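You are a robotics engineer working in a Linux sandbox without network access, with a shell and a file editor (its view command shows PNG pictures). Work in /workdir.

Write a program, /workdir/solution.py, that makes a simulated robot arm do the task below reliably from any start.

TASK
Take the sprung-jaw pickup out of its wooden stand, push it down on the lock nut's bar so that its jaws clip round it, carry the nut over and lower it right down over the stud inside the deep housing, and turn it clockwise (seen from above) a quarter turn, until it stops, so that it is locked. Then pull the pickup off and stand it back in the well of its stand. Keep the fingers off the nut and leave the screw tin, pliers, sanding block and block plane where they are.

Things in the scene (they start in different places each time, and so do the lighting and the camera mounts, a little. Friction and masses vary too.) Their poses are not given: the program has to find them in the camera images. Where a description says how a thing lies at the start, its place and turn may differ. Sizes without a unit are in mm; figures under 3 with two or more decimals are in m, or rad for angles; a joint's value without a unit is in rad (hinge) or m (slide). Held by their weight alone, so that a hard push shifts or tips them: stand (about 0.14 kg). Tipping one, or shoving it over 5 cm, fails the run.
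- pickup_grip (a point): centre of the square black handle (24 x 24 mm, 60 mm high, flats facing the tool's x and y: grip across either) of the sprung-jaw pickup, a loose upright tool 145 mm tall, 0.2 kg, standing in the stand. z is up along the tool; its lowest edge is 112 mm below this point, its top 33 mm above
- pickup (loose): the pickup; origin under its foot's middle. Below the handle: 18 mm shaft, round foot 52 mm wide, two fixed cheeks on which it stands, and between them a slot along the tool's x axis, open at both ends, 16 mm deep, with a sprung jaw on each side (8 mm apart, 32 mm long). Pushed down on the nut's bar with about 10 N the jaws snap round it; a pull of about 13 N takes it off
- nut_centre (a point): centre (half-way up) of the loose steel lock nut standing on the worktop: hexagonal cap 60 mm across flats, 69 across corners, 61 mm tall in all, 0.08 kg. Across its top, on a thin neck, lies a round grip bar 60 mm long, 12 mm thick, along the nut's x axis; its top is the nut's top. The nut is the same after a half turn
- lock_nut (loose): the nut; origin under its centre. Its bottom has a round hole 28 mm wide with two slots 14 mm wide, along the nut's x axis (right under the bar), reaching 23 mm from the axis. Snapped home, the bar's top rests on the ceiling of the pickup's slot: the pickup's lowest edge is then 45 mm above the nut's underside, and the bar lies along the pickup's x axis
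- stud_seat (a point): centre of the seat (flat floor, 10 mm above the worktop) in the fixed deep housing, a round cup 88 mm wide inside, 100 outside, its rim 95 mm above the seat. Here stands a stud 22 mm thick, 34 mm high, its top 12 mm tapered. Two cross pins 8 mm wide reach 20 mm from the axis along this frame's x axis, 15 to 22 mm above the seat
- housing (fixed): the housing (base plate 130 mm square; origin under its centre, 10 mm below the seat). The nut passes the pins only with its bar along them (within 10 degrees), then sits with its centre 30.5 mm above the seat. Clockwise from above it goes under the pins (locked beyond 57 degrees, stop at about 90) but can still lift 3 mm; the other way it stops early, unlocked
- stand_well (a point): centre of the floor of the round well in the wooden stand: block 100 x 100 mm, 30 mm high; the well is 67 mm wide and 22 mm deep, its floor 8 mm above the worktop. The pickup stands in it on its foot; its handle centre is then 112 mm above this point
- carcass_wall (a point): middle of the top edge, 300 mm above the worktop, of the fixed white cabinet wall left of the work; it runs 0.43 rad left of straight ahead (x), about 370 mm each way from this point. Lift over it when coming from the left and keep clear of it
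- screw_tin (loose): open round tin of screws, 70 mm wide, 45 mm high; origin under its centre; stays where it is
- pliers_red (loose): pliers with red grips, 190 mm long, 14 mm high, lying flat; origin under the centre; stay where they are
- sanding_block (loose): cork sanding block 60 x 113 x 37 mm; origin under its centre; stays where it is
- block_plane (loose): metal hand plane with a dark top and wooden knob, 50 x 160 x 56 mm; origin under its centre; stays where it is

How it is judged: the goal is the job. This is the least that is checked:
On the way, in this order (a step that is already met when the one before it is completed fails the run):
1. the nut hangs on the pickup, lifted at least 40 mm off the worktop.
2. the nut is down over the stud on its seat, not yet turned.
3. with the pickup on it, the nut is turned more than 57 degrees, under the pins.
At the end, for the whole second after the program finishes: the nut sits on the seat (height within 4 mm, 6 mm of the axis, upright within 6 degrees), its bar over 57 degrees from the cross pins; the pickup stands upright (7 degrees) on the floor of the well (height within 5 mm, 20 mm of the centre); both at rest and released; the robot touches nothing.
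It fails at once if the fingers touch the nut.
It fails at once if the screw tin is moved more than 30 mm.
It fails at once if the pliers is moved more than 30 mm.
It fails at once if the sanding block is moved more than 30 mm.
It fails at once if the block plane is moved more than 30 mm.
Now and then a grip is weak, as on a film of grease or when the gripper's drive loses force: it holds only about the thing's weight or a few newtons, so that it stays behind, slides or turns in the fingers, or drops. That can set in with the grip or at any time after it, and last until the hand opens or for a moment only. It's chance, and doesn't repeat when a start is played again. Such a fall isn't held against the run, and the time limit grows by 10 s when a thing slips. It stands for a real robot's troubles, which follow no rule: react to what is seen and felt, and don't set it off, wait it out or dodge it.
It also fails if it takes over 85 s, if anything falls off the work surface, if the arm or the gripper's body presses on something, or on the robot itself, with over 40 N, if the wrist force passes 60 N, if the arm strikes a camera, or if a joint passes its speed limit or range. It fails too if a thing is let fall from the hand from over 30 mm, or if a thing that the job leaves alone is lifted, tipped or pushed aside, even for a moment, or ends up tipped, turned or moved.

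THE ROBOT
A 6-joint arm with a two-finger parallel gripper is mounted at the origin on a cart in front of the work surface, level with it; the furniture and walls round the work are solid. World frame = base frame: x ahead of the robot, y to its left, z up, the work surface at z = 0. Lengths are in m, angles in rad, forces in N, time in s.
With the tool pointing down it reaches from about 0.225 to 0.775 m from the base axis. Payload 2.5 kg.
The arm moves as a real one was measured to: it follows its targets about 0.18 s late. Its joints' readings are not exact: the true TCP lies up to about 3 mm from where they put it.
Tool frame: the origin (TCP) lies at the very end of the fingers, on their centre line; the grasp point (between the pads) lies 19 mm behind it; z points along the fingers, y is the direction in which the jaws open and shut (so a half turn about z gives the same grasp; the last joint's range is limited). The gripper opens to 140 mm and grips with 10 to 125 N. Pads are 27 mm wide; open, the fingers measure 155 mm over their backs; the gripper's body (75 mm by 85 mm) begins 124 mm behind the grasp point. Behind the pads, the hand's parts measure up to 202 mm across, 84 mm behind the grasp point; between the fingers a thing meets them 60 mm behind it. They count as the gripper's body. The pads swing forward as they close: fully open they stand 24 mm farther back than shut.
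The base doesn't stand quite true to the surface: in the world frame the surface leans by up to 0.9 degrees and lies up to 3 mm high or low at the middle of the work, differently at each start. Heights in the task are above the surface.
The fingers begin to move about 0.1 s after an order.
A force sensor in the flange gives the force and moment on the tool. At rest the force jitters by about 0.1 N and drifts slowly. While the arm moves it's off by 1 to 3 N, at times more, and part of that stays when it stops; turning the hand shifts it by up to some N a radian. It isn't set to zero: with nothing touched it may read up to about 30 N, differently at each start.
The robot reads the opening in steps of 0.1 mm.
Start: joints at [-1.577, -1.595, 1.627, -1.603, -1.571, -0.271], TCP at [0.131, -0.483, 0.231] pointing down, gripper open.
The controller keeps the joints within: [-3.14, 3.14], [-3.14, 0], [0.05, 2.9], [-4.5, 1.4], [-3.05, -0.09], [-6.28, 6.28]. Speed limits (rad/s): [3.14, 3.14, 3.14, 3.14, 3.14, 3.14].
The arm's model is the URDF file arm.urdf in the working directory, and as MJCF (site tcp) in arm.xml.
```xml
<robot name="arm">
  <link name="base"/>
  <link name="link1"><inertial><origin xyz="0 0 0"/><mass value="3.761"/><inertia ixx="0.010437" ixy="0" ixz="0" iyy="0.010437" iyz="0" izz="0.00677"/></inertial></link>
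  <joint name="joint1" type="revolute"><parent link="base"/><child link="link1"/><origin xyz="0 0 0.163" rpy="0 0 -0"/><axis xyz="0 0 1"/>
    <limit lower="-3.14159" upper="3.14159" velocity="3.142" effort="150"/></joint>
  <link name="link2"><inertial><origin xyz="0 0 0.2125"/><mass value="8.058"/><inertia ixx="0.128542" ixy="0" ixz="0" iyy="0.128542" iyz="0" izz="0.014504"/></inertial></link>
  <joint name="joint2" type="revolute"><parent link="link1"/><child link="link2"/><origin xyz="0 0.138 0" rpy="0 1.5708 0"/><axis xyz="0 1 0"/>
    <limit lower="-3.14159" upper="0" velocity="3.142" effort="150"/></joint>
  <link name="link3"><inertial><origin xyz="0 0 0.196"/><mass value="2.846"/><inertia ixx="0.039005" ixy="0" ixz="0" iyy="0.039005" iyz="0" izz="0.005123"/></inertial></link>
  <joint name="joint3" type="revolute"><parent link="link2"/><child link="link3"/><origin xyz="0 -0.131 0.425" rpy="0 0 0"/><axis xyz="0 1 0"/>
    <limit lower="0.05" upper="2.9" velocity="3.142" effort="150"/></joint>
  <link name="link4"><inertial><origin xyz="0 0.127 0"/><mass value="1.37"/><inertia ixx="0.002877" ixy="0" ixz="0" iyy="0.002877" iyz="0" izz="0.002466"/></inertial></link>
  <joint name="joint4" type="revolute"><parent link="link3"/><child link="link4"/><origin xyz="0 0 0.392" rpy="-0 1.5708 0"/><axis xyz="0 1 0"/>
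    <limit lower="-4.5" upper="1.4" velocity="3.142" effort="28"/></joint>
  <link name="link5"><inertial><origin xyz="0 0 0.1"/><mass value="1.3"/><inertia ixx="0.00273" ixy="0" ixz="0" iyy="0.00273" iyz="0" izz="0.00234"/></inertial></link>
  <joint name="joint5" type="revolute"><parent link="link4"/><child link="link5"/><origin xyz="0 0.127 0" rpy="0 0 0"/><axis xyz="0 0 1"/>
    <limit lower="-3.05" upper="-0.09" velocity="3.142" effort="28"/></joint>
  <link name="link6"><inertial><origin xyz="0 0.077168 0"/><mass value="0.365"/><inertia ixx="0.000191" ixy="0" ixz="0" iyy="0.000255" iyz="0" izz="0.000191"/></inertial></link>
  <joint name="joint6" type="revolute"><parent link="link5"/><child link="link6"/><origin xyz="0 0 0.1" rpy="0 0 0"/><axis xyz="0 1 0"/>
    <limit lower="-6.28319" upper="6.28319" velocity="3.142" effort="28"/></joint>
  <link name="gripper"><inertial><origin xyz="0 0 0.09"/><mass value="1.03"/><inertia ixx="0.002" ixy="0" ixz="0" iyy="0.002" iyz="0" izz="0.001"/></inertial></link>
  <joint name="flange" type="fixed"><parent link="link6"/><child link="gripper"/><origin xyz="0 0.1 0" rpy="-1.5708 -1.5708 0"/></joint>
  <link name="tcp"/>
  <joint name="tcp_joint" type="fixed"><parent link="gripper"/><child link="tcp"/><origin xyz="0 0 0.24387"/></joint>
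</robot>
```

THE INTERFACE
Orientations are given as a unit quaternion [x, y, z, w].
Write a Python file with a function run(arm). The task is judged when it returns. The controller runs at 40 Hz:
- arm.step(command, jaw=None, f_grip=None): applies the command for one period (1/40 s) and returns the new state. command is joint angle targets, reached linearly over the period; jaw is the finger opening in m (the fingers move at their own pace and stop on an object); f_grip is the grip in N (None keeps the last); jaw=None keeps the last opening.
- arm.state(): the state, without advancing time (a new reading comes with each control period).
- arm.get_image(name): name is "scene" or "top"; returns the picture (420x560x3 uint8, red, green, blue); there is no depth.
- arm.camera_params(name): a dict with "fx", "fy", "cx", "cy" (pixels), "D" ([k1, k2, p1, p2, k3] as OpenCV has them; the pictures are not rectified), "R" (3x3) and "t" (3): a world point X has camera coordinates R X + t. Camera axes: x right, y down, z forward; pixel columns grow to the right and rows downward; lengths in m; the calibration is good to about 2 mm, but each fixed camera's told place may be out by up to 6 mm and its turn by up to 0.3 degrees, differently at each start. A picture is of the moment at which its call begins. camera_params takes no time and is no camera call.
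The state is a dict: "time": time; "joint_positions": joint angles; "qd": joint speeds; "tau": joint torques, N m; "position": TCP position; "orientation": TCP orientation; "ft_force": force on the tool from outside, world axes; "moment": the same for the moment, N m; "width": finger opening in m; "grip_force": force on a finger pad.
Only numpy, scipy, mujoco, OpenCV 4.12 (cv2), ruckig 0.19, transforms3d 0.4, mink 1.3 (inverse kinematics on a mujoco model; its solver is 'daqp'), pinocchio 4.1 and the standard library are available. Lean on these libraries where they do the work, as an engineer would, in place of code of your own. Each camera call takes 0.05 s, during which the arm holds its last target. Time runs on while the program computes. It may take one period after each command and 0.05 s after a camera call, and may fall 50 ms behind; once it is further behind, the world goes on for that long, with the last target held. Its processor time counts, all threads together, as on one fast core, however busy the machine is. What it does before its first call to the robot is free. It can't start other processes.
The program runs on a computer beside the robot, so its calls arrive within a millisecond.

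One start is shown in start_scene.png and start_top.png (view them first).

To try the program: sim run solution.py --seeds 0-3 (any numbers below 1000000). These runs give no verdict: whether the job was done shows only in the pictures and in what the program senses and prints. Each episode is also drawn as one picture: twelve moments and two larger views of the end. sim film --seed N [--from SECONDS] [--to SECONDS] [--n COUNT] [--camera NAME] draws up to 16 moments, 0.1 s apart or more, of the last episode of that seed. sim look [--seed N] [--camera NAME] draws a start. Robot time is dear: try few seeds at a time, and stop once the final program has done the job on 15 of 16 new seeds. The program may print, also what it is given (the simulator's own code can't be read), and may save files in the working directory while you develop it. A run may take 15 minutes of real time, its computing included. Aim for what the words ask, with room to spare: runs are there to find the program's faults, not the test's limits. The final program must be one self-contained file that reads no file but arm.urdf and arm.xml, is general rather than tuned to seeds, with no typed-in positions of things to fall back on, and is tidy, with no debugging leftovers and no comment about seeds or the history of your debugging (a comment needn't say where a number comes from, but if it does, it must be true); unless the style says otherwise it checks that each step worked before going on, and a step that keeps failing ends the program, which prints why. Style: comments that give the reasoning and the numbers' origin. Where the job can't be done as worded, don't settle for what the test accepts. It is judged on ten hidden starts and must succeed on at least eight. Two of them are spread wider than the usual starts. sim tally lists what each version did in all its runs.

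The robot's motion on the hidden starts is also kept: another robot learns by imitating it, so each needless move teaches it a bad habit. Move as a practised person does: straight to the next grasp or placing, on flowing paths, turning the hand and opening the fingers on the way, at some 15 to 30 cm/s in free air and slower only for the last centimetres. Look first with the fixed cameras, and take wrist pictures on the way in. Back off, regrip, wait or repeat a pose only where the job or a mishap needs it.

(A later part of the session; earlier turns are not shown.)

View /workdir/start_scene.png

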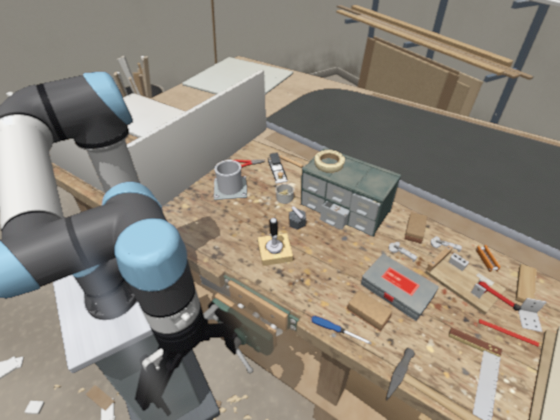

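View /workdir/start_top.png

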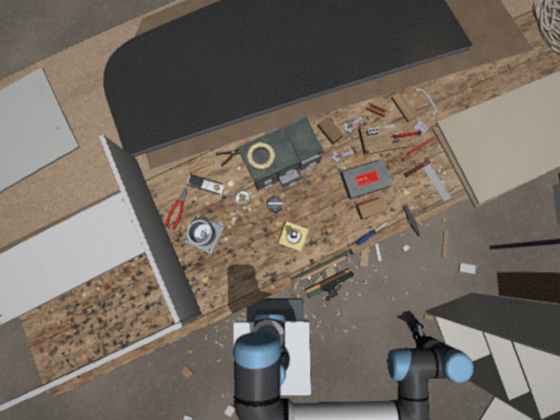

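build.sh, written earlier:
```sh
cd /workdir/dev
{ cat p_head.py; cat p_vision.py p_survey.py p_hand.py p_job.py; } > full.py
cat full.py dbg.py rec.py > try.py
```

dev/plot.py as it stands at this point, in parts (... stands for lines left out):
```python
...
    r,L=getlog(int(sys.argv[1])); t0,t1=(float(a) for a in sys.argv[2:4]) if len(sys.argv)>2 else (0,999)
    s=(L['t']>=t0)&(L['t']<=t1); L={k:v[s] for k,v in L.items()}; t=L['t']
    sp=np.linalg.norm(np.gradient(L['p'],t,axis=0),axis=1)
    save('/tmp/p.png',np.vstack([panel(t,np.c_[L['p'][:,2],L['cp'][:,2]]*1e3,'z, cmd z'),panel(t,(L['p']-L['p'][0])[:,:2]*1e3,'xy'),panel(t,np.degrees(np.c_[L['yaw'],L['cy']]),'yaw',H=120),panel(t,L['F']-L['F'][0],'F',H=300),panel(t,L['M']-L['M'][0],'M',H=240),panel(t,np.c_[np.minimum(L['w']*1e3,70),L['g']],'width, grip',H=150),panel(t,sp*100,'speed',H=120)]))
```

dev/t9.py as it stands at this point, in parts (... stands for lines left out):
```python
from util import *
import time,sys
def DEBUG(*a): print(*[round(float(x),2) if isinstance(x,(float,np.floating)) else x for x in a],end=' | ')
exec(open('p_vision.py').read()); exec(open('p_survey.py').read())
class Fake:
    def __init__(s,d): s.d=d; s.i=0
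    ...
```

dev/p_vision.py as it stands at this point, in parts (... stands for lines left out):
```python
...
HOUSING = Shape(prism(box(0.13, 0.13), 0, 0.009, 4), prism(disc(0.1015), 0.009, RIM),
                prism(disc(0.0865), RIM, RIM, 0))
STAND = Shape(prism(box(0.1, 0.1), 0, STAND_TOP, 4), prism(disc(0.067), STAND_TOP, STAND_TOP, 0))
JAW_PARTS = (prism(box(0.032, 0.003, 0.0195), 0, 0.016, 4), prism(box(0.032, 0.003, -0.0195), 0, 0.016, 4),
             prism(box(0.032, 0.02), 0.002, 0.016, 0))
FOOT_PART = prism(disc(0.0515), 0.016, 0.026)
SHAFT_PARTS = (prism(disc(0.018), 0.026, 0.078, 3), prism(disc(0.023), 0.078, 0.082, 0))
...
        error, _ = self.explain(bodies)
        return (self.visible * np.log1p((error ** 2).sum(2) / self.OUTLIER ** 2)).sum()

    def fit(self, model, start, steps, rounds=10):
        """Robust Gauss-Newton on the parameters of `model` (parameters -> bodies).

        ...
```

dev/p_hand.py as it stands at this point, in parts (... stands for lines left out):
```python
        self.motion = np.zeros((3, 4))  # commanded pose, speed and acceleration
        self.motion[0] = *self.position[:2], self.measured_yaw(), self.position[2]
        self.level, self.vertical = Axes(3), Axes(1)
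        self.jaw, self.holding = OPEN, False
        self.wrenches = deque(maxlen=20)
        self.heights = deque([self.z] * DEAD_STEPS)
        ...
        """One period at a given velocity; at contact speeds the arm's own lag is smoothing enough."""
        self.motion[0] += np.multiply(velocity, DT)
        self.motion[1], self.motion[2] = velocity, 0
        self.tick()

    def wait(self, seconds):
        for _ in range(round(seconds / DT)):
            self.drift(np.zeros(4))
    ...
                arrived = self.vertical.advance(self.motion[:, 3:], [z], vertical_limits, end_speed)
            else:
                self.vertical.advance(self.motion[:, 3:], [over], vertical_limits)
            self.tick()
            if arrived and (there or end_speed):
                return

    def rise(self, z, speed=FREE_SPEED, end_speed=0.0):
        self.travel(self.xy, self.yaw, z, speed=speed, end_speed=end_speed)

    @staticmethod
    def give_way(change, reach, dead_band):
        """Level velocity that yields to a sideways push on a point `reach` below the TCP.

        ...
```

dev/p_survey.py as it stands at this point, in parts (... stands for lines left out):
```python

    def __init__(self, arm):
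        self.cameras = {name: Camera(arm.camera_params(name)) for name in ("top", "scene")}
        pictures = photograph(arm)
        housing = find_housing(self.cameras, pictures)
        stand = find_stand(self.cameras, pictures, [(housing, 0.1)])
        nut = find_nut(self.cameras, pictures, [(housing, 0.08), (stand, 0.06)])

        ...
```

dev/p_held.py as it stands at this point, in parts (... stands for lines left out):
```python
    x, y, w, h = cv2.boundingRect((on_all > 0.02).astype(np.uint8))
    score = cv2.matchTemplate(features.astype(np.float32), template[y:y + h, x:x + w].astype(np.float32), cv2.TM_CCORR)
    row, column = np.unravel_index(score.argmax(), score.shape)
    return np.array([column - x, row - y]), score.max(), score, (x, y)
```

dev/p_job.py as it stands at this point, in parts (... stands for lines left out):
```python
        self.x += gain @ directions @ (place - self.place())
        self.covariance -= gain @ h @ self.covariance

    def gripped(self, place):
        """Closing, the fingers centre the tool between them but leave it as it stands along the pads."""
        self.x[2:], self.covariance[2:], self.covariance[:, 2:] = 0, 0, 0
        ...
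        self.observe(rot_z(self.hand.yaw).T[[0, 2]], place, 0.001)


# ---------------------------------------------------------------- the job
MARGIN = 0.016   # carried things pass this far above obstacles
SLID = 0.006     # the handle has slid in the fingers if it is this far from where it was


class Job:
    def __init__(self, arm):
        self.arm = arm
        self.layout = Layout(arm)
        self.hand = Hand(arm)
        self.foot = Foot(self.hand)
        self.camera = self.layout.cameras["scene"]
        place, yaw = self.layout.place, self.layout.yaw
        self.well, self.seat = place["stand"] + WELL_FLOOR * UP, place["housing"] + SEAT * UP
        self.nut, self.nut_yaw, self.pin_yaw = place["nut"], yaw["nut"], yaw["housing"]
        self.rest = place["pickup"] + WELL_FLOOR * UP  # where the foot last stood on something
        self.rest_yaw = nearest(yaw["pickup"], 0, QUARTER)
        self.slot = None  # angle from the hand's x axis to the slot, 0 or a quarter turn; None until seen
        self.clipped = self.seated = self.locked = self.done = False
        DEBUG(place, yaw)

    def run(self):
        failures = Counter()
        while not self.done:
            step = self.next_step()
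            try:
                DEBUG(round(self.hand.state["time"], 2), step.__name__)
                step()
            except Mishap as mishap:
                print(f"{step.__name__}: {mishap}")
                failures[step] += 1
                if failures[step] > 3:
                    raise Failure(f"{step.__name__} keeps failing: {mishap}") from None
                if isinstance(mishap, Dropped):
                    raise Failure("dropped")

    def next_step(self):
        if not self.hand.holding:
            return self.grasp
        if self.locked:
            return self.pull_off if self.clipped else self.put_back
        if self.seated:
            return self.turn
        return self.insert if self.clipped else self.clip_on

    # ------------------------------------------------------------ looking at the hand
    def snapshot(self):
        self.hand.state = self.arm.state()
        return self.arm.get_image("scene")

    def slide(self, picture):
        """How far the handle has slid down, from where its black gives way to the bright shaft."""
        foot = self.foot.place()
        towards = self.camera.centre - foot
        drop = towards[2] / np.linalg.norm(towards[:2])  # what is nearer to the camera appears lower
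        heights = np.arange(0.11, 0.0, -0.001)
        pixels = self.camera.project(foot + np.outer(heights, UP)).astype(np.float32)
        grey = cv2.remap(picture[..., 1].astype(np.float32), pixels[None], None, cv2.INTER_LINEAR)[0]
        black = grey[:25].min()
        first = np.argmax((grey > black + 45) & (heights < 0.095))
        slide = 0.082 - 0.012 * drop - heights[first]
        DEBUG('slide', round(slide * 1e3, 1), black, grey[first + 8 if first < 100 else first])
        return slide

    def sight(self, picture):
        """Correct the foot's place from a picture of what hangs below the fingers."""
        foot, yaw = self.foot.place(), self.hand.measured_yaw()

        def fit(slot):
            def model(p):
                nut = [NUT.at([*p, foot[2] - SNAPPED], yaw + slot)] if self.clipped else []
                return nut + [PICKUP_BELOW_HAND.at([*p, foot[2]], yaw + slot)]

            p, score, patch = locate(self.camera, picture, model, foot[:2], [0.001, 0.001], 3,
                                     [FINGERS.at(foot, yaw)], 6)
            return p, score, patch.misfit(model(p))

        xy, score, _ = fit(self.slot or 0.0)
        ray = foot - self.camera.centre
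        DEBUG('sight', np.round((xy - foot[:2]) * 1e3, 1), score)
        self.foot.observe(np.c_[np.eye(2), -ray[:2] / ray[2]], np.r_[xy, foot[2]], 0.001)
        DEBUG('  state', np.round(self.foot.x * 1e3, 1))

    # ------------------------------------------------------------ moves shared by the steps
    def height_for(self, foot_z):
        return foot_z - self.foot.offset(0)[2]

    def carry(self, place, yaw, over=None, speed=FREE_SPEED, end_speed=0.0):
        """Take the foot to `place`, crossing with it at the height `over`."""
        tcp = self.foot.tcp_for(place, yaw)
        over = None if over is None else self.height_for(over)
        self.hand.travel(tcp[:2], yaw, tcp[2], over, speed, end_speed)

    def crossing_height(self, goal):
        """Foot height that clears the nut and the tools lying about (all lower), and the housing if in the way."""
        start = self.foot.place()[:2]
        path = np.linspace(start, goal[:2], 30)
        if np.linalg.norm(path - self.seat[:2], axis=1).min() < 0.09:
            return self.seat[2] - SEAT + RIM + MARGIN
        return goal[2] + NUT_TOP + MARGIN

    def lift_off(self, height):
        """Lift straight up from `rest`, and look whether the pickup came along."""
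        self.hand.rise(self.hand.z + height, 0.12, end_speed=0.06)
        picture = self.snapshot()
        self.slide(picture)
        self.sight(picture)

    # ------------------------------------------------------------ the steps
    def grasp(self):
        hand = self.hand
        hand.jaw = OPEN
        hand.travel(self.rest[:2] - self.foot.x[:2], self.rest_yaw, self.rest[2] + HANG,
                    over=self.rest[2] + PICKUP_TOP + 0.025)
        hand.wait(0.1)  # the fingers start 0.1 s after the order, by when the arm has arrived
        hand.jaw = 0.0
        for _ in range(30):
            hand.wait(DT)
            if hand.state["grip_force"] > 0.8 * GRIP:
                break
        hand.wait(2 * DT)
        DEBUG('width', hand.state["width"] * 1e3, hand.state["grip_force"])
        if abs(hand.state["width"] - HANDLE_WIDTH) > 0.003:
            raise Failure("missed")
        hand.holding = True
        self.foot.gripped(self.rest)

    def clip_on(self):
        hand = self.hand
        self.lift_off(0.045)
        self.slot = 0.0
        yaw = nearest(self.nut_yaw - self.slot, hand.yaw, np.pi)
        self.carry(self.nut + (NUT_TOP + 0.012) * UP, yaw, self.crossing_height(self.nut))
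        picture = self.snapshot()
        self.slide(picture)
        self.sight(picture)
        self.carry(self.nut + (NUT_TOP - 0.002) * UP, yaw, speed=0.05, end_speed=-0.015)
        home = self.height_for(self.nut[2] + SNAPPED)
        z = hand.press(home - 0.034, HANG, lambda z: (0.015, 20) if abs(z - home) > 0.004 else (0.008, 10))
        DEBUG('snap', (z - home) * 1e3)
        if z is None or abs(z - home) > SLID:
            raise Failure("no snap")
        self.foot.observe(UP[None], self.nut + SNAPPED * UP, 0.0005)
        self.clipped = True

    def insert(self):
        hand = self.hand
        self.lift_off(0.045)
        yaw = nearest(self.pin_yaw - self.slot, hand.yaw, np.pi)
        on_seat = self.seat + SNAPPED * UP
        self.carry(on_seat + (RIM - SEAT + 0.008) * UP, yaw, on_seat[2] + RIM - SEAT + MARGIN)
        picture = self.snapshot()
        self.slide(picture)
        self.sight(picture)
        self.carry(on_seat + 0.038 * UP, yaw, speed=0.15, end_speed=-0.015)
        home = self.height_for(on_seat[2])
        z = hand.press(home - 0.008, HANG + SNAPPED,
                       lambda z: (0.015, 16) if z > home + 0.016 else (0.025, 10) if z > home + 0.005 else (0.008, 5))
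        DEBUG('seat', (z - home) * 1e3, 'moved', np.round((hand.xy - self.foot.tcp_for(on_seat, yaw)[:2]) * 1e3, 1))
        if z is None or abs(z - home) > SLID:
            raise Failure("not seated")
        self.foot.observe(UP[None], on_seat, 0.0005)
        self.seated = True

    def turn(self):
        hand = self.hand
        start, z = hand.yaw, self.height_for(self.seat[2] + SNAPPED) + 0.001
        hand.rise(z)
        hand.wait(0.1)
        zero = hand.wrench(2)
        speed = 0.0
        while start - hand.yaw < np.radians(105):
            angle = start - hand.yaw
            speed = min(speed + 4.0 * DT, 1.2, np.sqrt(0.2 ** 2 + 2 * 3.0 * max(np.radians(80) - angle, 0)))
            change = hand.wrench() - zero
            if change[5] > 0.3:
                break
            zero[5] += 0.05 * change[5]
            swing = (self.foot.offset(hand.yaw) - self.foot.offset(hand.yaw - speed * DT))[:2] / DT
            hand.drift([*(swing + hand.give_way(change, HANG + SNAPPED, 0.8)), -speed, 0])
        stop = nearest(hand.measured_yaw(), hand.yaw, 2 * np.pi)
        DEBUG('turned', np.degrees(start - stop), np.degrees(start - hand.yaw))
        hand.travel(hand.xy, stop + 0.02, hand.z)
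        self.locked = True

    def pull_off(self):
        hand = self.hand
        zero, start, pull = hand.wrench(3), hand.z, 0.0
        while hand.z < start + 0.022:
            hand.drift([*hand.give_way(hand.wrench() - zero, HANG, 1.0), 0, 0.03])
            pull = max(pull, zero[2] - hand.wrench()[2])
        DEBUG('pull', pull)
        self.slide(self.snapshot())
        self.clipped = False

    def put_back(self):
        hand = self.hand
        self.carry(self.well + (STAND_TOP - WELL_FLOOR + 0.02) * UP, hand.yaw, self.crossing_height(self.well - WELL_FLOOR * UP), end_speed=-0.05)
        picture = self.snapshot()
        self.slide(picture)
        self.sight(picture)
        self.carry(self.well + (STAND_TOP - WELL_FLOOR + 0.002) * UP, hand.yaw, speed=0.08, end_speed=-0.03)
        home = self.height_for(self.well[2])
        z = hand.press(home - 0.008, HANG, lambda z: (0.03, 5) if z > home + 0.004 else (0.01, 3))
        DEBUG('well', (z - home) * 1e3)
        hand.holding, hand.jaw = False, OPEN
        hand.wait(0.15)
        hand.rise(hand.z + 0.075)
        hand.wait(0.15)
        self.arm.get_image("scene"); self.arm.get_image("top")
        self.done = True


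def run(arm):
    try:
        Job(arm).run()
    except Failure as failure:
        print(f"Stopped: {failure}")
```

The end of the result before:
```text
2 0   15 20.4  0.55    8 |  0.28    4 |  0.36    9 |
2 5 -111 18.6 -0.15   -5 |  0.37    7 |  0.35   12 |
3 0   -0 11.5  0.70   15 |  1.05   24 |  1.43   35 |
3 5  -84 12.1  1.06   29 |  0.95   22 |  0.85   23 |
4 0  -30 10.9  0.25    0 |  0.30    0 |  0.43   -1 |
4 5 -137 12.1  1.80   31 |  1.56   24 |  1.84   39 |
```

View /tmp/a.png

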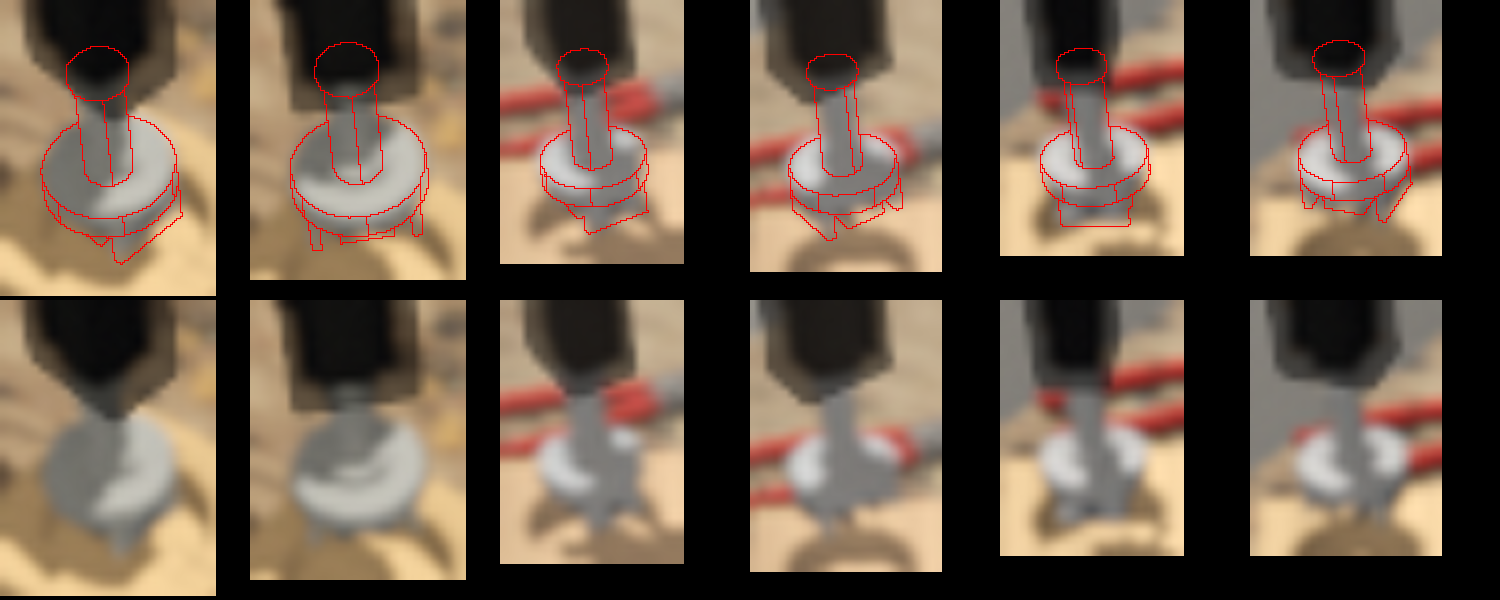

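```bash
cd /workdir/dev; export OPENBLAS_NUM_THREADS=1; sed -i 's/^ b0=/ e2=[("EMPHASIS = np.eye(3)","EMPHASIS = 2*np.eye(3)-.5")], e3=[("EMPHASIS = np.eye(3)","EMPHASIS = 3*np.eye(3)-.9")], e1=[("EMPHASIS = np.eye(3)","EMPHASIS = 2.5*np.eye(3)-.6")], b0=/; s/rounds=7/rounds=10/' t11.py; python3 t11.py "" e1 e2 e3
python3 -c "
from plot import *
P=[]
for k in (2,3,4):
    r,L=getlog(k); i=np.argmin(np.where(L['t']>13,L['p'][:,2],9)[L['t']<16]); j=np.argmin(L['yaw'][i:])+i
    a=np.degrees(L['yaw'][i]-L['yaw'][i+8:j]); P.append(panel(a/10,L['M'][i+8:j,2]-L['M'][i+8,2],'Mz vs angle/10',H=250))
save('/tmp/p.png',np.vstack(P))"
```

View /tmp/p.png

```text
                   cost 5.6 max 10.7 drift [0.07 0.11 0.28 0.07 0.09 1.6 ]
e1                 cost 6.0 max 9.8 drift [0.06 0.09 0.19 0.05 0.08 0.23]
e2                 cost 6.3 max 12.3 drift [0.06 0.14 0.14 0.07 0.08 0.37]
e3                 cost 6.6 max 14.7 drift [0.05 0.13 0.15 0.13 0.18 0.16]
```

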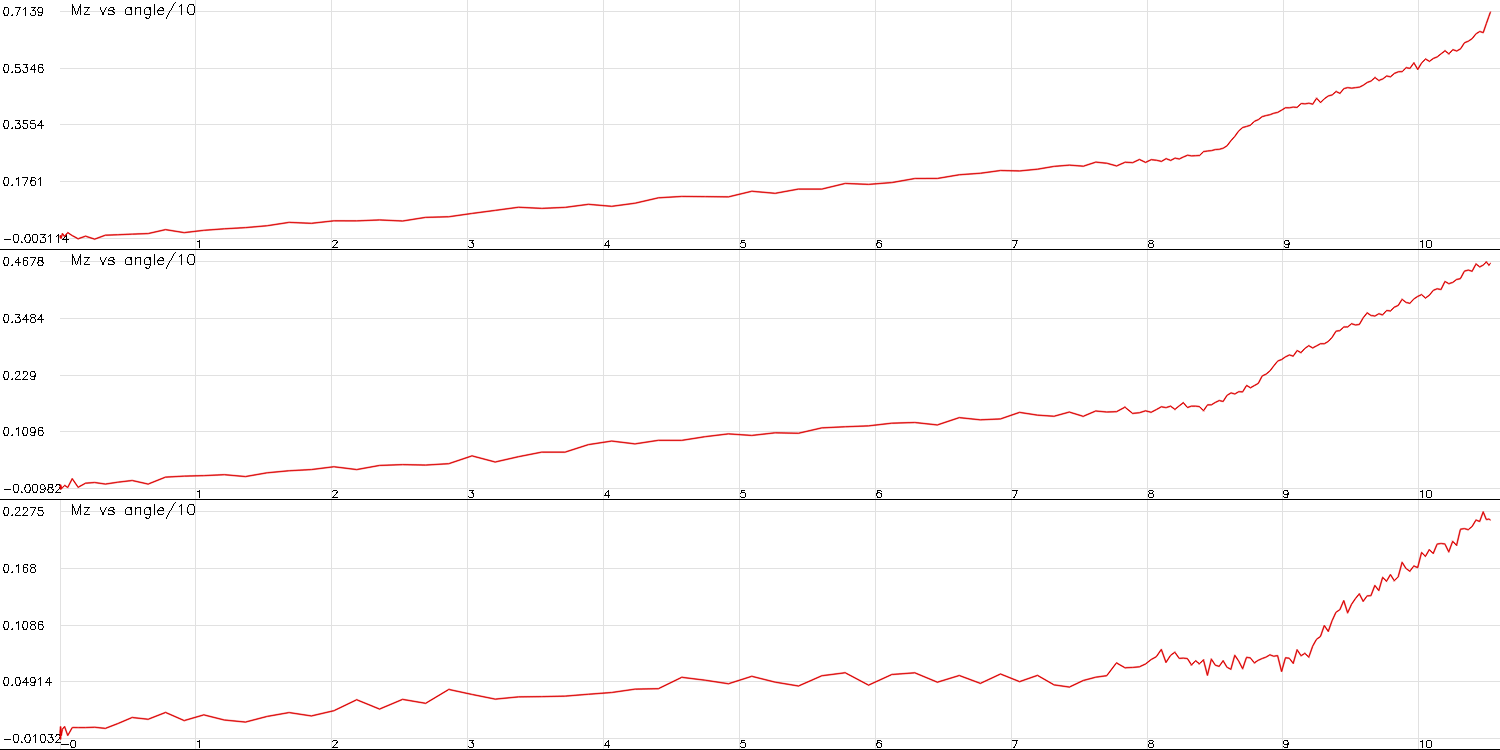

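```bash
cd /workdir/dev; python3 - <<'E'
s=open('p_vision.py').read()
s=s.replace("    EMPHASIS = np.eye(3)\n","    # Hue counts 2.5 times and brightness 0.7 times, because shadows change only the latter.\n    EMPHASIS = 2.5 * np.eye(3) - 0.6\n")
s=s.replace('''JAW_PARTS = (prism(box(0.032, 0.003, 0.0195), 0, 0.016, 4), prism(box(0.032, 0.003, -0.0195), 0, 0.016, 4),
             prism(box(0.032, 0.02), 0.002, 0.016, 0))''','''JAW_PARTS = (prism(box(0.032, 0.003, 0.0195), 0, 0.016, 0), prism(box(0.032, 0.003, -0.0195), 0, 0.016, 0),
             prism(box(0.032, 0.02), 0.002, 0.016, 0))''')
open('p_vision.py','w').write(s)

s=open('p_hand.py').read()
s=s.replace('''            self.tick()
            if arrived and''','''            self.tick()
            self.check_for_bump()
            if arrived and''')
s=s.replace('''    def rise(self''','''    def check_for_bump(self):
        """In free air the force reading changes by no more than 3 N in 0.2 s."""
        change = self.wrench() - self.wrenches[max(-8, -len(self.wrenches))]
        if change[2] > 12 and self.motion[1, 3] < 0 or np.linalg.norm(change[:2]) > 12:
            self.motion[0, [0, 1, 3]] = self.position + 0.002 * UP
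            self.wait(0.25)
            raise Mishap("bumped into something")

    def rise(self''')
s=s.replace("self.jaw, self.holding = OPEN, False","self.jaw, self.holding = OPEN, False")
s=s.replace('''    @staticmethod
    def give_way''','''    def close(self):
        """Shut the fingers and return the width at which they stopped."""
        self.jaw = 0.0
        self.wait(0.2)
        for _ in range(20):
            width = self.state["width"]
            self.wait(DT)
            if abs(self.state["width"] - width) < 0.0002:
                break
        return self.state["width"]

    def open(self, width=OPEN):
        """Returns once the fingers have begun to part; the arm's lateness gives them time to finish."""
        self.jaw, self.holding = width, False
        self.wait(0.15)

    @staticmethod
    def give_way''')
open('p_hand.py','w').write(s)

s=open('p_survey.py').read()
s=s.replace("        pictures = photograph(arm)\n","        pictures = photograph(arm)\n        self.background = pictures[\"scene\"]\n")
open('p_survey.py','w').write(s)

s=open('p_held.py').read()
s=s.replace("return np.array([column - x, row - y]), score.max(), score, (x, y)","return np.array([column - x, row - y]), score.max()")
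open('p_held2.py','w').write(s)

s=open('p_job.py').read()
s=s[:s.index('# ---------------------------------------------------------------- the job')]
s+='''# ---------------------------------------------------------------- the job
MARGIN = 0.016      # carried things pass this far above obstacles
DEPTH_ERROR = 0.005  # touches came within 3 mm of the expected height; beyond this something is amiss
PALM = 0.027        # the handle can slide this far up before its top meets the hand (60 mm - 33 mm)


class Job:
    """The steps, and what is known to have been achieved, so that work can resume after a mishap."""

    def __init__(self, arm):
        self.arm = arm
        self.layout = Layout(arm)
        self.camera = self.layout.cameras["scene"]
        self.hand = Hand(arm)
        self.foot = Foot(self.hand)
        place, yaw = self.layout.place, self.layout.yaw
        self.well, self.seat = place["stand"] + WELL_FLOOR * UP, place["housing"] + SEAT * UP
        self.nut, self.nut_yaw, self.pin_yaw = place["nut"], yaw["nut"], yaw["housing"]
        self.rest = place["pickup"] + WELL_FLOOR * UP  # where the foot last stood on something
        self.rest_yaw = nearest(yaw["pickup"], 0, QUARTER)
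        self.standing = True   # the pickup still stands there
        self.slot = None       # angle from the hand's x axis to the slot: 0 or a quarter turn, once seen
        self.entry_yaw = None  # the hand's yaw when the nut went down over the pins
        self.slipped = False   # the handle has moved in the fingers: regrip when next it stands
        self.clipped = self.seated = self.locked = self.done = False
        self.failures = Counter()
        DEBUG({k: (np.round(place[k] * 1e3, 1).tolist(), round(yaw[k] * 57.3)) for k in place})

    def run(self):
        while not self.done:
            step = self.next_step()
            try:
                DEBUG(round(self.hand.state["time"], 2), step.__name__)
                step()
            except Mishap as mishap:
                print(f"{step.__name__}: {mishap}")
                self.failures[step] += 1
                if self.failures[step] > 4:
                    raise Failure(f"{step.__name__} keeps failing: {mishap}") from None
                if isinstance(mishap, Dropped):
                    self.rest = self.rest if self.standing else None
                    self.standing = False

    def next_step(self):
        if not self.hand.holding:
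            return self.grasp if self.standing else self.find_pickup
        if self.standing and self.slipped:
            return self.let_go
        if self.locked:
            return self.pull_off if self.clipped else self.put_back
        if self.seated:
            return self.turn
        return self.insert if self.clipped else self.clip_on

    # ------------------------------------------------------------ looking at the hand
    def look(self):
        """Check the held pickup in a scene picture and correct its place. Returns how far it has slid down."""
        hand, camera = self.hand, self.camera
        hand.state = self.arm.state()
        picture = self.arm.get_image("scene")
        foot, yaw = self.foot.place(), hand.measured_yaw()
        slot_yaw = yaw + (self.slot or 0.0)
        shift, score = match_held(camera, picture, self.layout.background, foot, slot_yaw, self.clipped)
        down = camera.project(foot - 0.001 * UP) - camera.project(foot)
        slide = 0.001 * (shift @ down) / (down @ down)
        DEBUG('  look', shift, score, 'slide', round(slide * 1e3, 1))
        if score < 0.55:
            return 0.0
        if abs(slide) > 0.012:  # more than the 3 pixels that the errors in its place can explain
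            self.foot.slid(slide)
            self.slipped = True
            return slide

        def model(p, turn=0.0):
            """With the nut on, it is the nut's place that counts; p[2] lets the pickup sit off its middle."""
            if not self.clipped:
                return [PICKUP_BELOW_HAND.at([*p, foot[2]], slot_yaw + turn)]
            return [NUT.at([*p[:2], foot[2] - SNAPPED], slot_yaw),
                    PICKUP_BELOW_HAND.at([*p[:2], foot[2]] + p[2] * rot_z(slot_yaw)[:, 0], slot_yaw)]

        start = np.r_[(foot + camera.level_shift(foot, shift))[:2], 0][:2 + self.clipped]
        patch = Patch(camera, picture, model(start), hidden_by=[FINGERS.at(foot, yaw)])
        p = patch.fit(model, start, np.full(len(start), 0.001), 6)
        if self.slot is None:
            # The cheeks peep out under the foot by two pixels. In a tie the slot is taken to lie
            # along the pads; if that is wrong, the push on the bar tells.
            self.slot = QUARTER if patch.preference(model(p), model(p, QUARTER)) < -0.1 else 0.0
            DEBUG('  slot', patch.preference(model(p), model(p, QUARTER)))
        ray = foot - camera.centre  # one camera fixes only the line of sight
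        self.foot.observe(np.c_[np.eye(2), -ray[:2] / ray[2]], np.r_[p[:2], foot[2]], 0.001)
        DEBUG('    innovation', np.round((p[:2] - foot[:2]) * 1e3, 1), np.round(p[2:] * 1e3, 1), 'state', np.round(self.foot.x * 1e3, 1))
        return 0.0

    # ------------------------------------------------------------ moves shared by the steps
    def height_for(self, foot_z):
        return foot_z - self.foot.offset(0)[2]

    def carry(self, place, yaw, over=None, speed=FREE_SPEED, end_speed=0.0):
        """Take the foot to `place`, crossing with it at the height `over`."""
        tcp = self.foot.tcp_for(place, yaw)
        over = None if over is None else self.height_for(over)
        self.hand.travel(tcp[:2], yaw, tcp[2], over, speed, end_speed)

    def crossing_height(self, goal):
        """Foot height that clears the nut (the tools lying about are lower), and the housing if in the way."""
        path = np.linspace(self.foot.place()[:2], goal[:2], 30)
        if np.linalg.norm(path - self.seat[:2], axis=1).min() < 0.09:  # both radii and 14 mm to spare
            return self.seat[2] - SEAT + RIM + MARGIN
        return self.nut[2] + NUT_TOP + MARGIN

    def stands_at(self, place):
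        """Note a touch: the foot has come to rest at the height of `place`."""
        self.rest, self.rest_yaw, self.standing = np.r_[self.foot.place()[:2], place[2]], self.hand.yaw, True

    def lift_off(self, height):
        """Lift straight up and look; if the pickup slides, stand it down again for a new grip."""
        hand = self.hand
        hand.rise(self.height_for(self.rest[2] + height), 0.15, end_speed=0.06)
        slide = self.look()
        if slide > 0:
            home = self.height_for(self.rest[2])
            hand.rise(min(home + 0.008, hand.position[2]), 0.1)
            hand.press(home - 0.006, HANG, lambda z: (0.015, 4))
            raise Mishap(f"the pickup slid {slide * 1000:.0f} mm in the fingers")
        self.standing = False

    # ------------------------------------------------------------ the steps
    def grasp(self):
        """Grip the middle of the standing pickup's handle from above."""
        hand = self.hand
        xy, yaw = self.rest[:2] - self.foot.x[:2], self.rest_yaw
        astride = np.linalg.norm(xy - hand.xy) < 0.012 and abs(yaw - hand.yaw) < 0.3
        over = None if astride else self.rest[2] + PICKUP_TOP + 0.025
        hand.travel(xy, yaw, self.rest[2] + HANG, over)
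        hand.wait(0.1)  # the fingers start 0.1 s after the order, by when the arm has arrived
        width = hand.close()
        DEBUG('  width', width * 1e3, hand.state["grip_force"])
        if abs(width - HANDLE_WIDTH) > 0.003:
            hand.open()
            if width > HANDLE_WIDTH:
                self.rest_yaw = nearest(yaw + QUARTER / 2, 0, QUARTER)
                self.slot = None
                raise Mishap("caught the handle by its corners")
            self.standing = False
            raise Mishap("the fingers shut on nothing")
        hand.holding, self.slipped = True, False
        self.foot.gripped(self.rest)

    def let_go(self):
        """Open for a new grip; wider than usual, as the pickup may lean on the nut's bar."""
        self.hand.open(OPEN + 0.016)

    def clip_on(self):
        """Push the pickup down on the nut's bar until the bar meets the slot's ceiling."""
        hand = self.hand
        if self.standing:
            self.lift_off(0.052)
        yaw = nearest(self.nut_yaw - (self.slot or 0.0), hand.yaw, np.pi)
        self.carry(self.nut + (NUT_TOP + 0.012) * UP, yaw, self.crossing_height(self.nut))
        self.look()
        self.carry(self.nut + (NUT_TOP + 0.003) * UP, yaw, speed=0.06, end_speed=-0.015)
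        home = self.height_for(self.nut[2] + SNAPPED)

        def rule(z):
            """The jaws' 10 N is over 4 mm before home. Past home the handle must be sliding: push on
            until the hand itself presses on its top."""
            return (0.015, 20) if z > home + 0.003 else (0.008, 10) if z > home - DEPTH_ERROR else (0.008, 17)

        z = hand.press(home - PALM - 0.008, HANG, rule)
        DEBUG('  snap', z and (z - home) * 1e3)
        if z is None or z > home + DEPTH_ERROR:
            # Stopped short, the cheeks most likely lie across the bar.
            self.slot = self.slot if z is None else QUARTER - (self.slot or 0.0)
            self.carry(self.nut + (NUT_TOP + 0.05) * UP, yaw)
            self.find_nut_again()
            raise Mishap("the jaws missed the bar")
        self.clipped = True
        if z < home - DEPTH_ERROR:
            self.foot.slid(z - home)
            self.slipped = True
        self.foot.observe(UP[None], self.nut + SNAPPED * UP, 0.0005)
        self.stands_at(self.nut + SNAPPED * UP)

    def insert(self):
        """Carry the nut over the housing and lower it past the pins onto the seat."""
        hand = self.hand
        if self.standing:
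            self.lift_off(0.045)
        yaw = nearest(self.pin_yaw - self.slot, hand.yaw, np.pi)
        on_seat = self.seat + SNAPPED * UP
        above_rim = on_seat + (RIM - SEAT + MARGIN) * UP
        self.carry(above_rim - MARGIN / 2 * UP, yaw, above_rim[2])
        self.look()
        self.carry(on_seat + 0.039 * UP, yaw, speed=0.15, end_speed=-0.015)  # 5 mm above the stud
        home = self.height_for(on_seat[2])

        def rule(z):
            """Slow and firm over the stud's taper and the pins' edges, gentle onto the seat."""
            return (0.015, 16) if z > home + 0.016 else (0.025, 10) if z > home + 0.005 else (0.008, 5)

        z = hand.press(home - 0.008, HANG + SNAPPED, rule)
        DEBUG('  seat', z and (z - home) * 1e3, 'moved', np.round((hand.xy - self.foot.tcp_for(on_seat, yaw)[:2]) * 1e3, 1))
        if z is not None and z > home + DEPTH_ERROR + 0.003:
            # The plate gives the pins' direction only to within a quarter turn.
            if z < home + 0.028 and self.failures[self.insert] % 2:
                self.pin_yaw += QUARTER
            self.foot.doubt([0.003, 0.003, 0, 0, 0])
            raise Mishap(f"the nut stopped {(z - home) * 1000:.0f} mm above the seat")
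        if z is None:
            self.slipped = True  # it went on past the seat's height without force, so the handle slid
        else:
            self.foot.observe(UP[None], on_seat, 0.0005)
        self.stands_at(on_seat)
        self.seated, self.entry_yaw = True, yaw

    def turn(self):
        """Turn clockwise about the nut's axis until the stop is felt."""
        hand = self.hand
        hand.rise(self.height_for(self.rest[2] + 0.001))  # off the seat, yet 2 mm clear of the pins
        hand.wait(0.1)
        zero, speed = hand.wrench(2), 0.0
        angles, moments = [], []
        while True:
            angle = np.degrees(self.entry_yaw - nearest(hand.measured_yaw(), hand.yaw, 2 * np.pi))
            angles.append(angle)
            moments.append(hand.wrench()[5])
            # The sprung jaws make the stop soft (0.015 N m a degree) while the sensor drifts by up to
            # 0.003 N m a degree, so the stop shows as a rise above the line through the earlier readings.
            earlier = (np.array(angles) < angle - 6) & (np.array(angles) > angle - 45)
            expected = zero[5]
            if earlier.any() and np.ptp(np.compress(earlier, angles)) > 10:
                expected = np.polyval(np.polyfit(np.compress(earlier, angles), np.compress(earlier, moments), 1), angle)
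            stopped = np.mean(moments[-2:]) - expected > (0.05 if angle > 75 else 0.2)
            if stopped or angle > 105:
                break
            to_go = max(hand.yaw - (self.entry_yaw - np.radians(80)), 0)
            speed = min(speed + 4.0 * DT, 1.3, np.sqrt(0.25 ** 2 + 2 * 3.0 * to_go))
            swing = (self.foot.offset(hand.yaw) - self.foot.offset(hand.yaw - speed * DT))[:2] / DT
            hand.drift([*(swing + hand.give_way(hand.wrench() - zero, HANG + SNAPPED, 0.8)), -speed, 0])
        DEBUG('  turned', angle, stopped)
        # Unwind the jaws, or they bind and wrench at the nut when pulled off.
        hand.travel(hand.xy, self.entry_yaw - np.radians(min(angle - 3, 90)), hand.z)
        self.stands_at(self.rest)
        if hand.state["width"] > HANDLE_WIDTH + 0.002:
            self.slipped = True
            raise Mishap("the handle turned in the fingers")
        if not stopped or angle < 75:
            # Turn back, so that `insert` can lift the nut out and start again.
            hand.travel(hand.xy, self.entry_yaw, hand.z)
            self.stands_at(self.rest)
            self.seated, self.slipped = False, True
            raise Mishap(f"the nut jammed after {angle:.0f} degrees" if stopped else "the nut turned without a stop")
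        self.locked = True

    def pull_off(self):
        """Pull straight up. Only a locked nut resists, so the force also proves the lock."""
        hand = self.hand
        zero, start, peak = hand.wrench(2), hand.z, 0.0
        while hand.z < start + 0.022:  # 3 mm of play, 11 mm until the jaws are off, and the arm's lateness
            hand.drift([*hand.give_way(hand.wrench() - zero, HANG, 1.0), 0, 0.03])
            peak = max(peak, zero[2] - hand.wrench()[2])
        left = zero[2] - hand.wrench(2)[2]
        DEBUG('  pull', peak, left)
        if peak < 7 or left > 2.5:
            self.slipped = True
            raise Mishap("the pickup stayed on the nut")
        self.clipped = self.standing = False
        self.foot.doubt([0, 0, 0.002, 0.003, 0.001])  # from here on it tracks the pickup again, not the nut

    def put_back(self):
        """Stand the pickup in the well, let go and check that it stands."""
        hand = self.hand
        if self.standing:
            self.lift_off(0.052)
        depth = STAND_TOP - WELL_FLOOR
        self.carry(self.well + (depth + 0.02) * UP, hand.yaw, self.crossing_height(self.well), end_speed=-0.05)
        self.look()
        self.carry(self.well + (depth + 0.003) * UP, hand.yaw, speed=0.08, end_speed=-0.03)
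        home = self.height_for(self.well[2])
        z = hand.press(home - 0.008, HANG, lambda z: (0.03, 5) if z > home + 0.005 else (0.01, 3))
        DEBUG('  well', z and (z - home) * 1e3)
        if z is not None and z > home + 0.012:
            raise Mishap("the pickup caught on the edge of the well")
        self.stands_at(self.well)
        hand.open()
        hand.rise(self.well[2] + PICKUP_TOP + 0.03)
        hand.wait(0.1)
        if not self.confirm_standing():
            self.standing, self.rest = False, None
            raise Mishap("the pickup does not stand in the well")
        self.done = True

    # ------------------------------------------------------------ finding things again
    def confirm_standing(self):
        """Whether the released pickup stands at `rest`; if so, `rest` is brought up to date."""
        picture = self.arm.get_image("scene")
        z, yaw = self.rest[2], self.rest_yaw + (self.slot or 0.0)
        p, score, patch = locate(self.camera, picture, lambda p: [PICKUP_IN_WELL.at([*p, z], yaw)],
                                 self.rest[:2], [0.001, 0.001], 3, rounds=6)
        green = patch.picture[..., 1]
        handle, foot = (np.median(green[patch.silhouette([s.at([*p, z], yaw)]) > 0.8]) for s in (HANDLE, Shape(FOOT_PART)))
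        DEBUG('  standing', np.round((p - self.rest[:2]) * 1e3, 1), score, handle, foot, 'off well', np.round((p - self.well[:2]) * 1e3, 1))
        if handle > 0.75 * foot or score < 0.2:
            return False
        self.rest = np.r_[p, z]
        return True

    def find_pickup(self):
        hand = self.hand
        hand.open(OPEN + 0.016)
        if self.rest is not None:
            hand.rise(max(hand.z, self.rest[2] + PICKUP_TOP + 0.03))
            hand.wait(0.2)
            if self.confirm_standing():
                self.standing = True
                return
        self.arm.get_image("scene"); hand.rise(0.3); hand.travel(np.array([0.13, -0.48]), hand.yaw, 0.25); hand.wait(.3); photograph(self.arm)
        raise Failure("the pickup fell")

    def find_nut_again(self):
        """Refit the nut in a scene picture, as the failed push may have moved it."""
        self.hand.wait(0.2)
        z = self.nut[2]
        p, score, _ = locate(self.camera, self.arm.get_image("scene"), lambda p: [NUT.at([*p[:2], z], p[2])],
                             [*self.nut[:2], self.nut_yaw], [0.001, 0.001, 0.04], 6)
        DEBUG('  nut again', np.round((p[:2] - self.nut[:2]) * 1e3, 1), np.degrees(p[2] - self.nut_yaw), score)
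        if score > 0.35:
            self.nut, self.nut_yaw = np.r_[p[:2], z], p[2]


def run(arm):
    try:
        Job(arm).run()
    except Failure as failure:
        print(f"Stopped: {failure}")
'''
s=s.replace('''    def gripped(self''','''    def slid(self, down):
        self.x[2] -= down
        self.doubt([0, 0, 0.003, 0.003, 0])

    def gripped(self''')
open('p_job.py','w').write(s)
s=open('p_vision.py').read()
s=s.replace('''    def fit(self, model''','''    def preference(self, first, second):
        """Log ratio of the errors where the two silhouettes differ: positive if `first` suits better."""
        differ = np.minimum(3 * np.abs(self.silhouette(first) - self.silhouette(second)), 1)
        errors = [(differ * (self.explain(b)[0] ** 2).sum(2)).sum() + 1 for b in (first, second)]
        return np.log(errors[1] / errors[0])

    def fit(self, model''')
open('p_vision.py','w').write(s)
E
sed -i 's/p_vision.py p_survey.py/p_vision.py p_held2.py p_survey.py/' build.sh; sh build.sh; cd ..; sim run dev/try.py --seeds 2-6 | grep -vE "scores|^    (housing|stand|nut) [0-9]"
```

```text
seed 2: ran (28.22 s, 0.5 s of it while the program computed)
  peaks (forces smoothed over 0.04 s; joint_speed as a share of its limit): {'wrist_N': 9.23, 'joint_speed': 0.41}
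  printed:
    adjust 8.2 [0.  2.7 9.9] 0.9
    pins [1.29 4.61] [4.18 0.53]
    {'housing': ([532.1, -196.8, -2.8], -36), 'stand': ([497.5, 300.8, 2.0], -23), 'pickup': ([499.0, 300.9, 2.0], -23), 'nut': ([622.1, -68.1, -1.3], 33)}
    0.7 grasp
      width 23.088 48.57
    5.17 clip_on
      look [ 0 -1] 0.997 slide -4.9
      slot 0.735
        innovation [0.8 1.5] [] state [ 0.5  1.3 -0.1  0.   0.1]
      look [ 0 -1] 1.582 slide -4.7
        innovation [0.5 1.5] [] state [0.1 2.  0.3 0.7 0. ]
      snap 0.013
    9.75 insert
    insert: bumped into something
    10.03 insert
      look [ 0 -1] 1.435 slide -4.7
        innovation [0.5 0.7] [1.1] state [0.2 2.3 0.3 0.9 0. ]
      look [0 0] 1.223 slide 0.0
        innovation [-0.4 -1.8] [-2.1] state [-0.9  1.5  0.1  2.  -0. ]
      seat -0.196 moved [-0.  -0.1]
    15.75 turn
      turned 87.62 True
    18.68 pull_off
      pull 6.341 0.075
    pull_off: the pickup stayed on the nut
    19.43 let_go
    19.57 grasp
      width 22.94 49.693
    20.55 pull_off
      pull 11.92 5.743
    pull_off: the pickup stayed on the nut
    21.3 let_go
    21.45 grasp
      width 23.088 51.738
    22.43 pull_off
      pull 2.94 2.36
    pull_off: the pickup stayed on the nut
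    23.18 let_go
    23.32 grasp
      width 22.94 49.511
    24.3 pull_off
      pull 11.933 6.711
    pull_off: the pickup stayed on the nut
    25.05 let_go
    25.2 grasp
      width 23.088 51.712
    26.18 pull_off
      pull 2.989 2.318
    pull_off: the pickup stayed on the nut
    Stopped: pull_off keeps failing: the pickup stayed on the nut
    log 7
seed 3: ran (23.58 s, 0.21 s of it while the program computed)
  peaks (forces smoothed over 0.04 s; joint_speed as a share of its limit): {'wrist_N': 10.22, 'joint_speed': 0.41}
  printed:
    adjust 4.5 [-0.1  4.8 -2.2] 1.1
    pins [3.6 4.4] [1.41 1.06]
    {'housing': ([402.8, 200.6, -0.8], -27), 'stand': ([451.9, -152.9, 0.2], 5), 'pickup': ([449.3, -153.4, 0.2], -8), 'nut': ([513.9, 103.6, -0.1], -10)}
    0.34 grasp
      width 22.792 48.552
    3.37 clip_on
      look [1 1] 1.008 slide 4.8
      slot 1.36
        innovation [-1.6 -5.2] [] state [-0.7 -4.4 -0.6 -0.3 -0.2]
      look [1 0] 1.47 slide 0.2
        innovation [ 0.5 -4.3] [] state [-0.4 -6.4 -2.   0.2 -0.2]
      snap 0.431
    7.42 insert
    insert: bumped into something
    7.69 insert
      look [ 0 -1] 1.327 slide -4.7
        innovation [0.5 2.2] [0.6] state [ 0.  -5.2 -2.3  0.  -0.2]
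      look [0 0] 1.401 slide 0.0
        innovation [-0.1 -1.7] [1.2] state [-0.9 -5.5 -2.7  1.  -0.1]
      seat -0.633 moved [-0. -0.]
    13.24 turn
      turned 89.775 True
    16.34 pull_off
      pull 7.249 0.169
    17.09 put_back
      look [0 0] 1.233 slide 0.0
        innovation [-1.6 -0.1] [] state [-2.3 -5.3 -2.2  2.  -0.3]
      well -1.65
      standing [-4.2 -4.4] 0.577 36.0 97.0 off well [-4.3 -4.4]
    log 5
seed 4: ran (25.03 s, 0.13 s of it while the program computed)
  peaks (forces smoothed over 0.04 s; joint_speed as a share of its limit): {'wrist_N': 11.02, 'joint_speed': 0.62}
  printed:
    adjust 7.3 [ 0.3 -0.2 -1.5] 1.1
    pins [2.82 1.5 ] [1.04 0.66]
    {'housing': ([592.1, -144.7, 0.6], -26), 'stand': ([493.4, 198.7, 0.1], -24), 'pickup': ([495.4, 201.2, 0.1], -23), 'nut': ([490.9, 71.0, 0.3], 39)}
    0.33 grasp
      width 23.236 47.927
    4.48 clip_on
      look [ 0 -1] 1.126 slide -4.9
      slot 0.154
        innovation [-0.8 -0.4] [] state [-0.4 -0.5 -0.2 -0.3 -0. ]
      look [-1 -1] 1.391 slide -5.4
        innovation [-2.3  2.3] [] state [-3.2  0.1 -0.3  1.9  0.4]
      snap -0.315
    8.38 insert
    insert: bumped into something
    8.66 insert
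      look [ 0 -1] 1.102 slide -4.8
        innovation [-1.5 -0.5] [1.3] state [-3.7 -0.4 -0.1  1.8  0.5]
      look [0 0] 1.244 slide 0.0
        innovation [ 1.5 -1.7] [-0.8] state [-3.2 -1.5 -0.2  2.4  0.6]
      seat -0.558 moved [-0.   0.1]
    14.53 turn
      turned 95.504 True
    18.06 pull_off
      pull 7.733 1.216
    18.81 put_back
      look [-1  0] 1.323 slide -0.7
        innovation [-3.2 -1.3] [] state [-5.2 -1.4 -0.2  3.8  0.2]
      well 0.024
      standing [0.  0.7] 0.56 51.5 118.0 off well [-0.1  0.7]
    log 6
seed 5: ran (27.68 s, 0.31 s of it while the program computed)
  peaks (forces smoothed over 0.04 s; joint_speed as a share of its limit): {'wrist_N': 24.66, 'joint_speed': 0.51}
  printed:
    adjust 6.2 [-0.1 -0.2  5.8] 1.1
    pins [1.45 2.58] [1.44 0.78]
    {'housing': ([496.7, 204.1, 1.2], -36), 'stand': ([473.0, -150.8, -0.9], -12), 'pickup': ([476.1, -149.8, -0.9], -23), 'nut': ([476.6, 27.9, 0.1], -33)}
    0.51 grasp
      width 22.94 48.519
    3.61 clip_on
      look [0 0] 1.031 slide 0.0
      slot -0.326
        innovation [-1.  -3.1] [] state [-1.1 -2.5 -0.5 -0.  -0.1]
      look [ 0 -1] 1.35 slide -4.6
        innovation [1.4 5.3] [] state [-2.5 -0.4  0.2  2.8 -0.5]
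      snap 17.096
    clip_on: bumped into something
    6.68 clip_on
      look [ 0 -1] 1.339 slide -4.6
        innovation [2.9 5.2] [] state [-0.1  0.   1.7  0.5  0.2]
      snap 3.036
    9.83 insert
    insert: bumped into something
    10.11 insert
      look [0 0] 1.222 slide 0.0
        innovation [-0.1 -3.2] [-0.1] state [-0.1  1.4 -1.   1.6  0.1]
      look [0 1] 1.362 slide 4.2
        innovation [-3.  -6.5] [1.3] state [-1.4 -0.1 -3.4  2.1 -0. ]
      seat -0.661 moved [-0.  0.]
    15.76 turn
      turned 75.785 True
    18.11 pull_off
      pull 5.922 -0.384
    pull_off: the pickup stayed on the nut
    18.86 let_go
    19.01 grasp
      width 22.94 48.609
    20.01 pull_off
      pull 11.533 5.36
    pull_off: the pickup stayed on the nut
    20.76 let_go
    20.91 grasp
      width 22.94 49.707
    21.88 pull_off
      pull 12.286 5.964
    pull_off: the pickup stayed on the nut
    22.63 let_go
    22.78 grasp
      width 22.94 49.486
    23.76 pull_off
      pull 12.712 6.678
    pull_off: the pickup stayed on the nut
    24.51 let_go
    24.66 grasp
      width 22.94 49.527
    25.63 pull_off
      pull 12.439 6.245
    pull_off: the pickup stayed on the nut
    Stopped: pull_off keeps failing: the pickup stayed on the nut
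    log 8
seed 6: ran (24.31 s, 0.33 s of it while the program computed)
  peaks (forces smoothed over 0.04 s; joint_speed as a share of its limit): {'wrist_N': 10.05, 'joint_speed': 0.56}
  printed:
    adjust 4.3 [0.5 0.6 1.1] 0.8
    pins [2.23 0.86] [0.29 1.03]
    {'housing': ([554.3, -170.9, 0.2], -14), 'stand': ([494.0, 196.8, 0.6], -8), 'pickup': ([493.2, 195.3, 0.6], -45), 'nut': ([540.0, 63.5, 0.5], -5)}
    0.53 grasp
      width 23.088 48.586
    4.66 clip_on
      look [ 0 -1] 1.259 slide -4.9
      slot 0.62
        innovation [0.3 1.2] [] state [ 0.5  0.7 -0.1 -0.3  0. ]
      look [ 0 -1] 1.52 slide -4.8
        innovation [0.1 1.6] [] state [-0.6  1.8  0.1  1.   0.1]
      snap -0.461
    8.41 insert
    insert: bumped into something
    8.68 insert
      look [ 0 -1] 1.244 slide -4.8
        innovation [1.3 0.2] [-0.8] state [-0.4  1.7  0.5  1.2  0. ]
      look [0 0] 1.401 slide 0.0
        innovation [ 0.2 -1.7] [-0.9] state [-0.2  0.8  0.1  1.2 -0. ]
      seat -0.842 moved [0.  0.1]
    14.56 turn
      turned 86.192 True
    17.41 pull_off
      pull 7.15 -0.154
    18.16 put_back
      look [ 0 -1] 1.4 slide -4.8
        innovation [1.1 1.9] [] state [0.2 0.7 1.5 0.2 0. ]
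      well 1.87
      standing [ 0.2 -3.7] 0.528 53.5 158.0 off well [ 0.  -3.7]
    log 9
seed 2 drawn, picture: /workdir/pics/film_23_2.png
seed 3 drawn, picture: /workdir/pics/film_23_3.png
seed 4 drawn, picture: /workdir/pics/film_23_4.png
seed 5 drawn, picture: /workdir/pics/film_23_5.png
seed 6 drawn, picture: /workdir/pics/film_23_6.png
5 run
```

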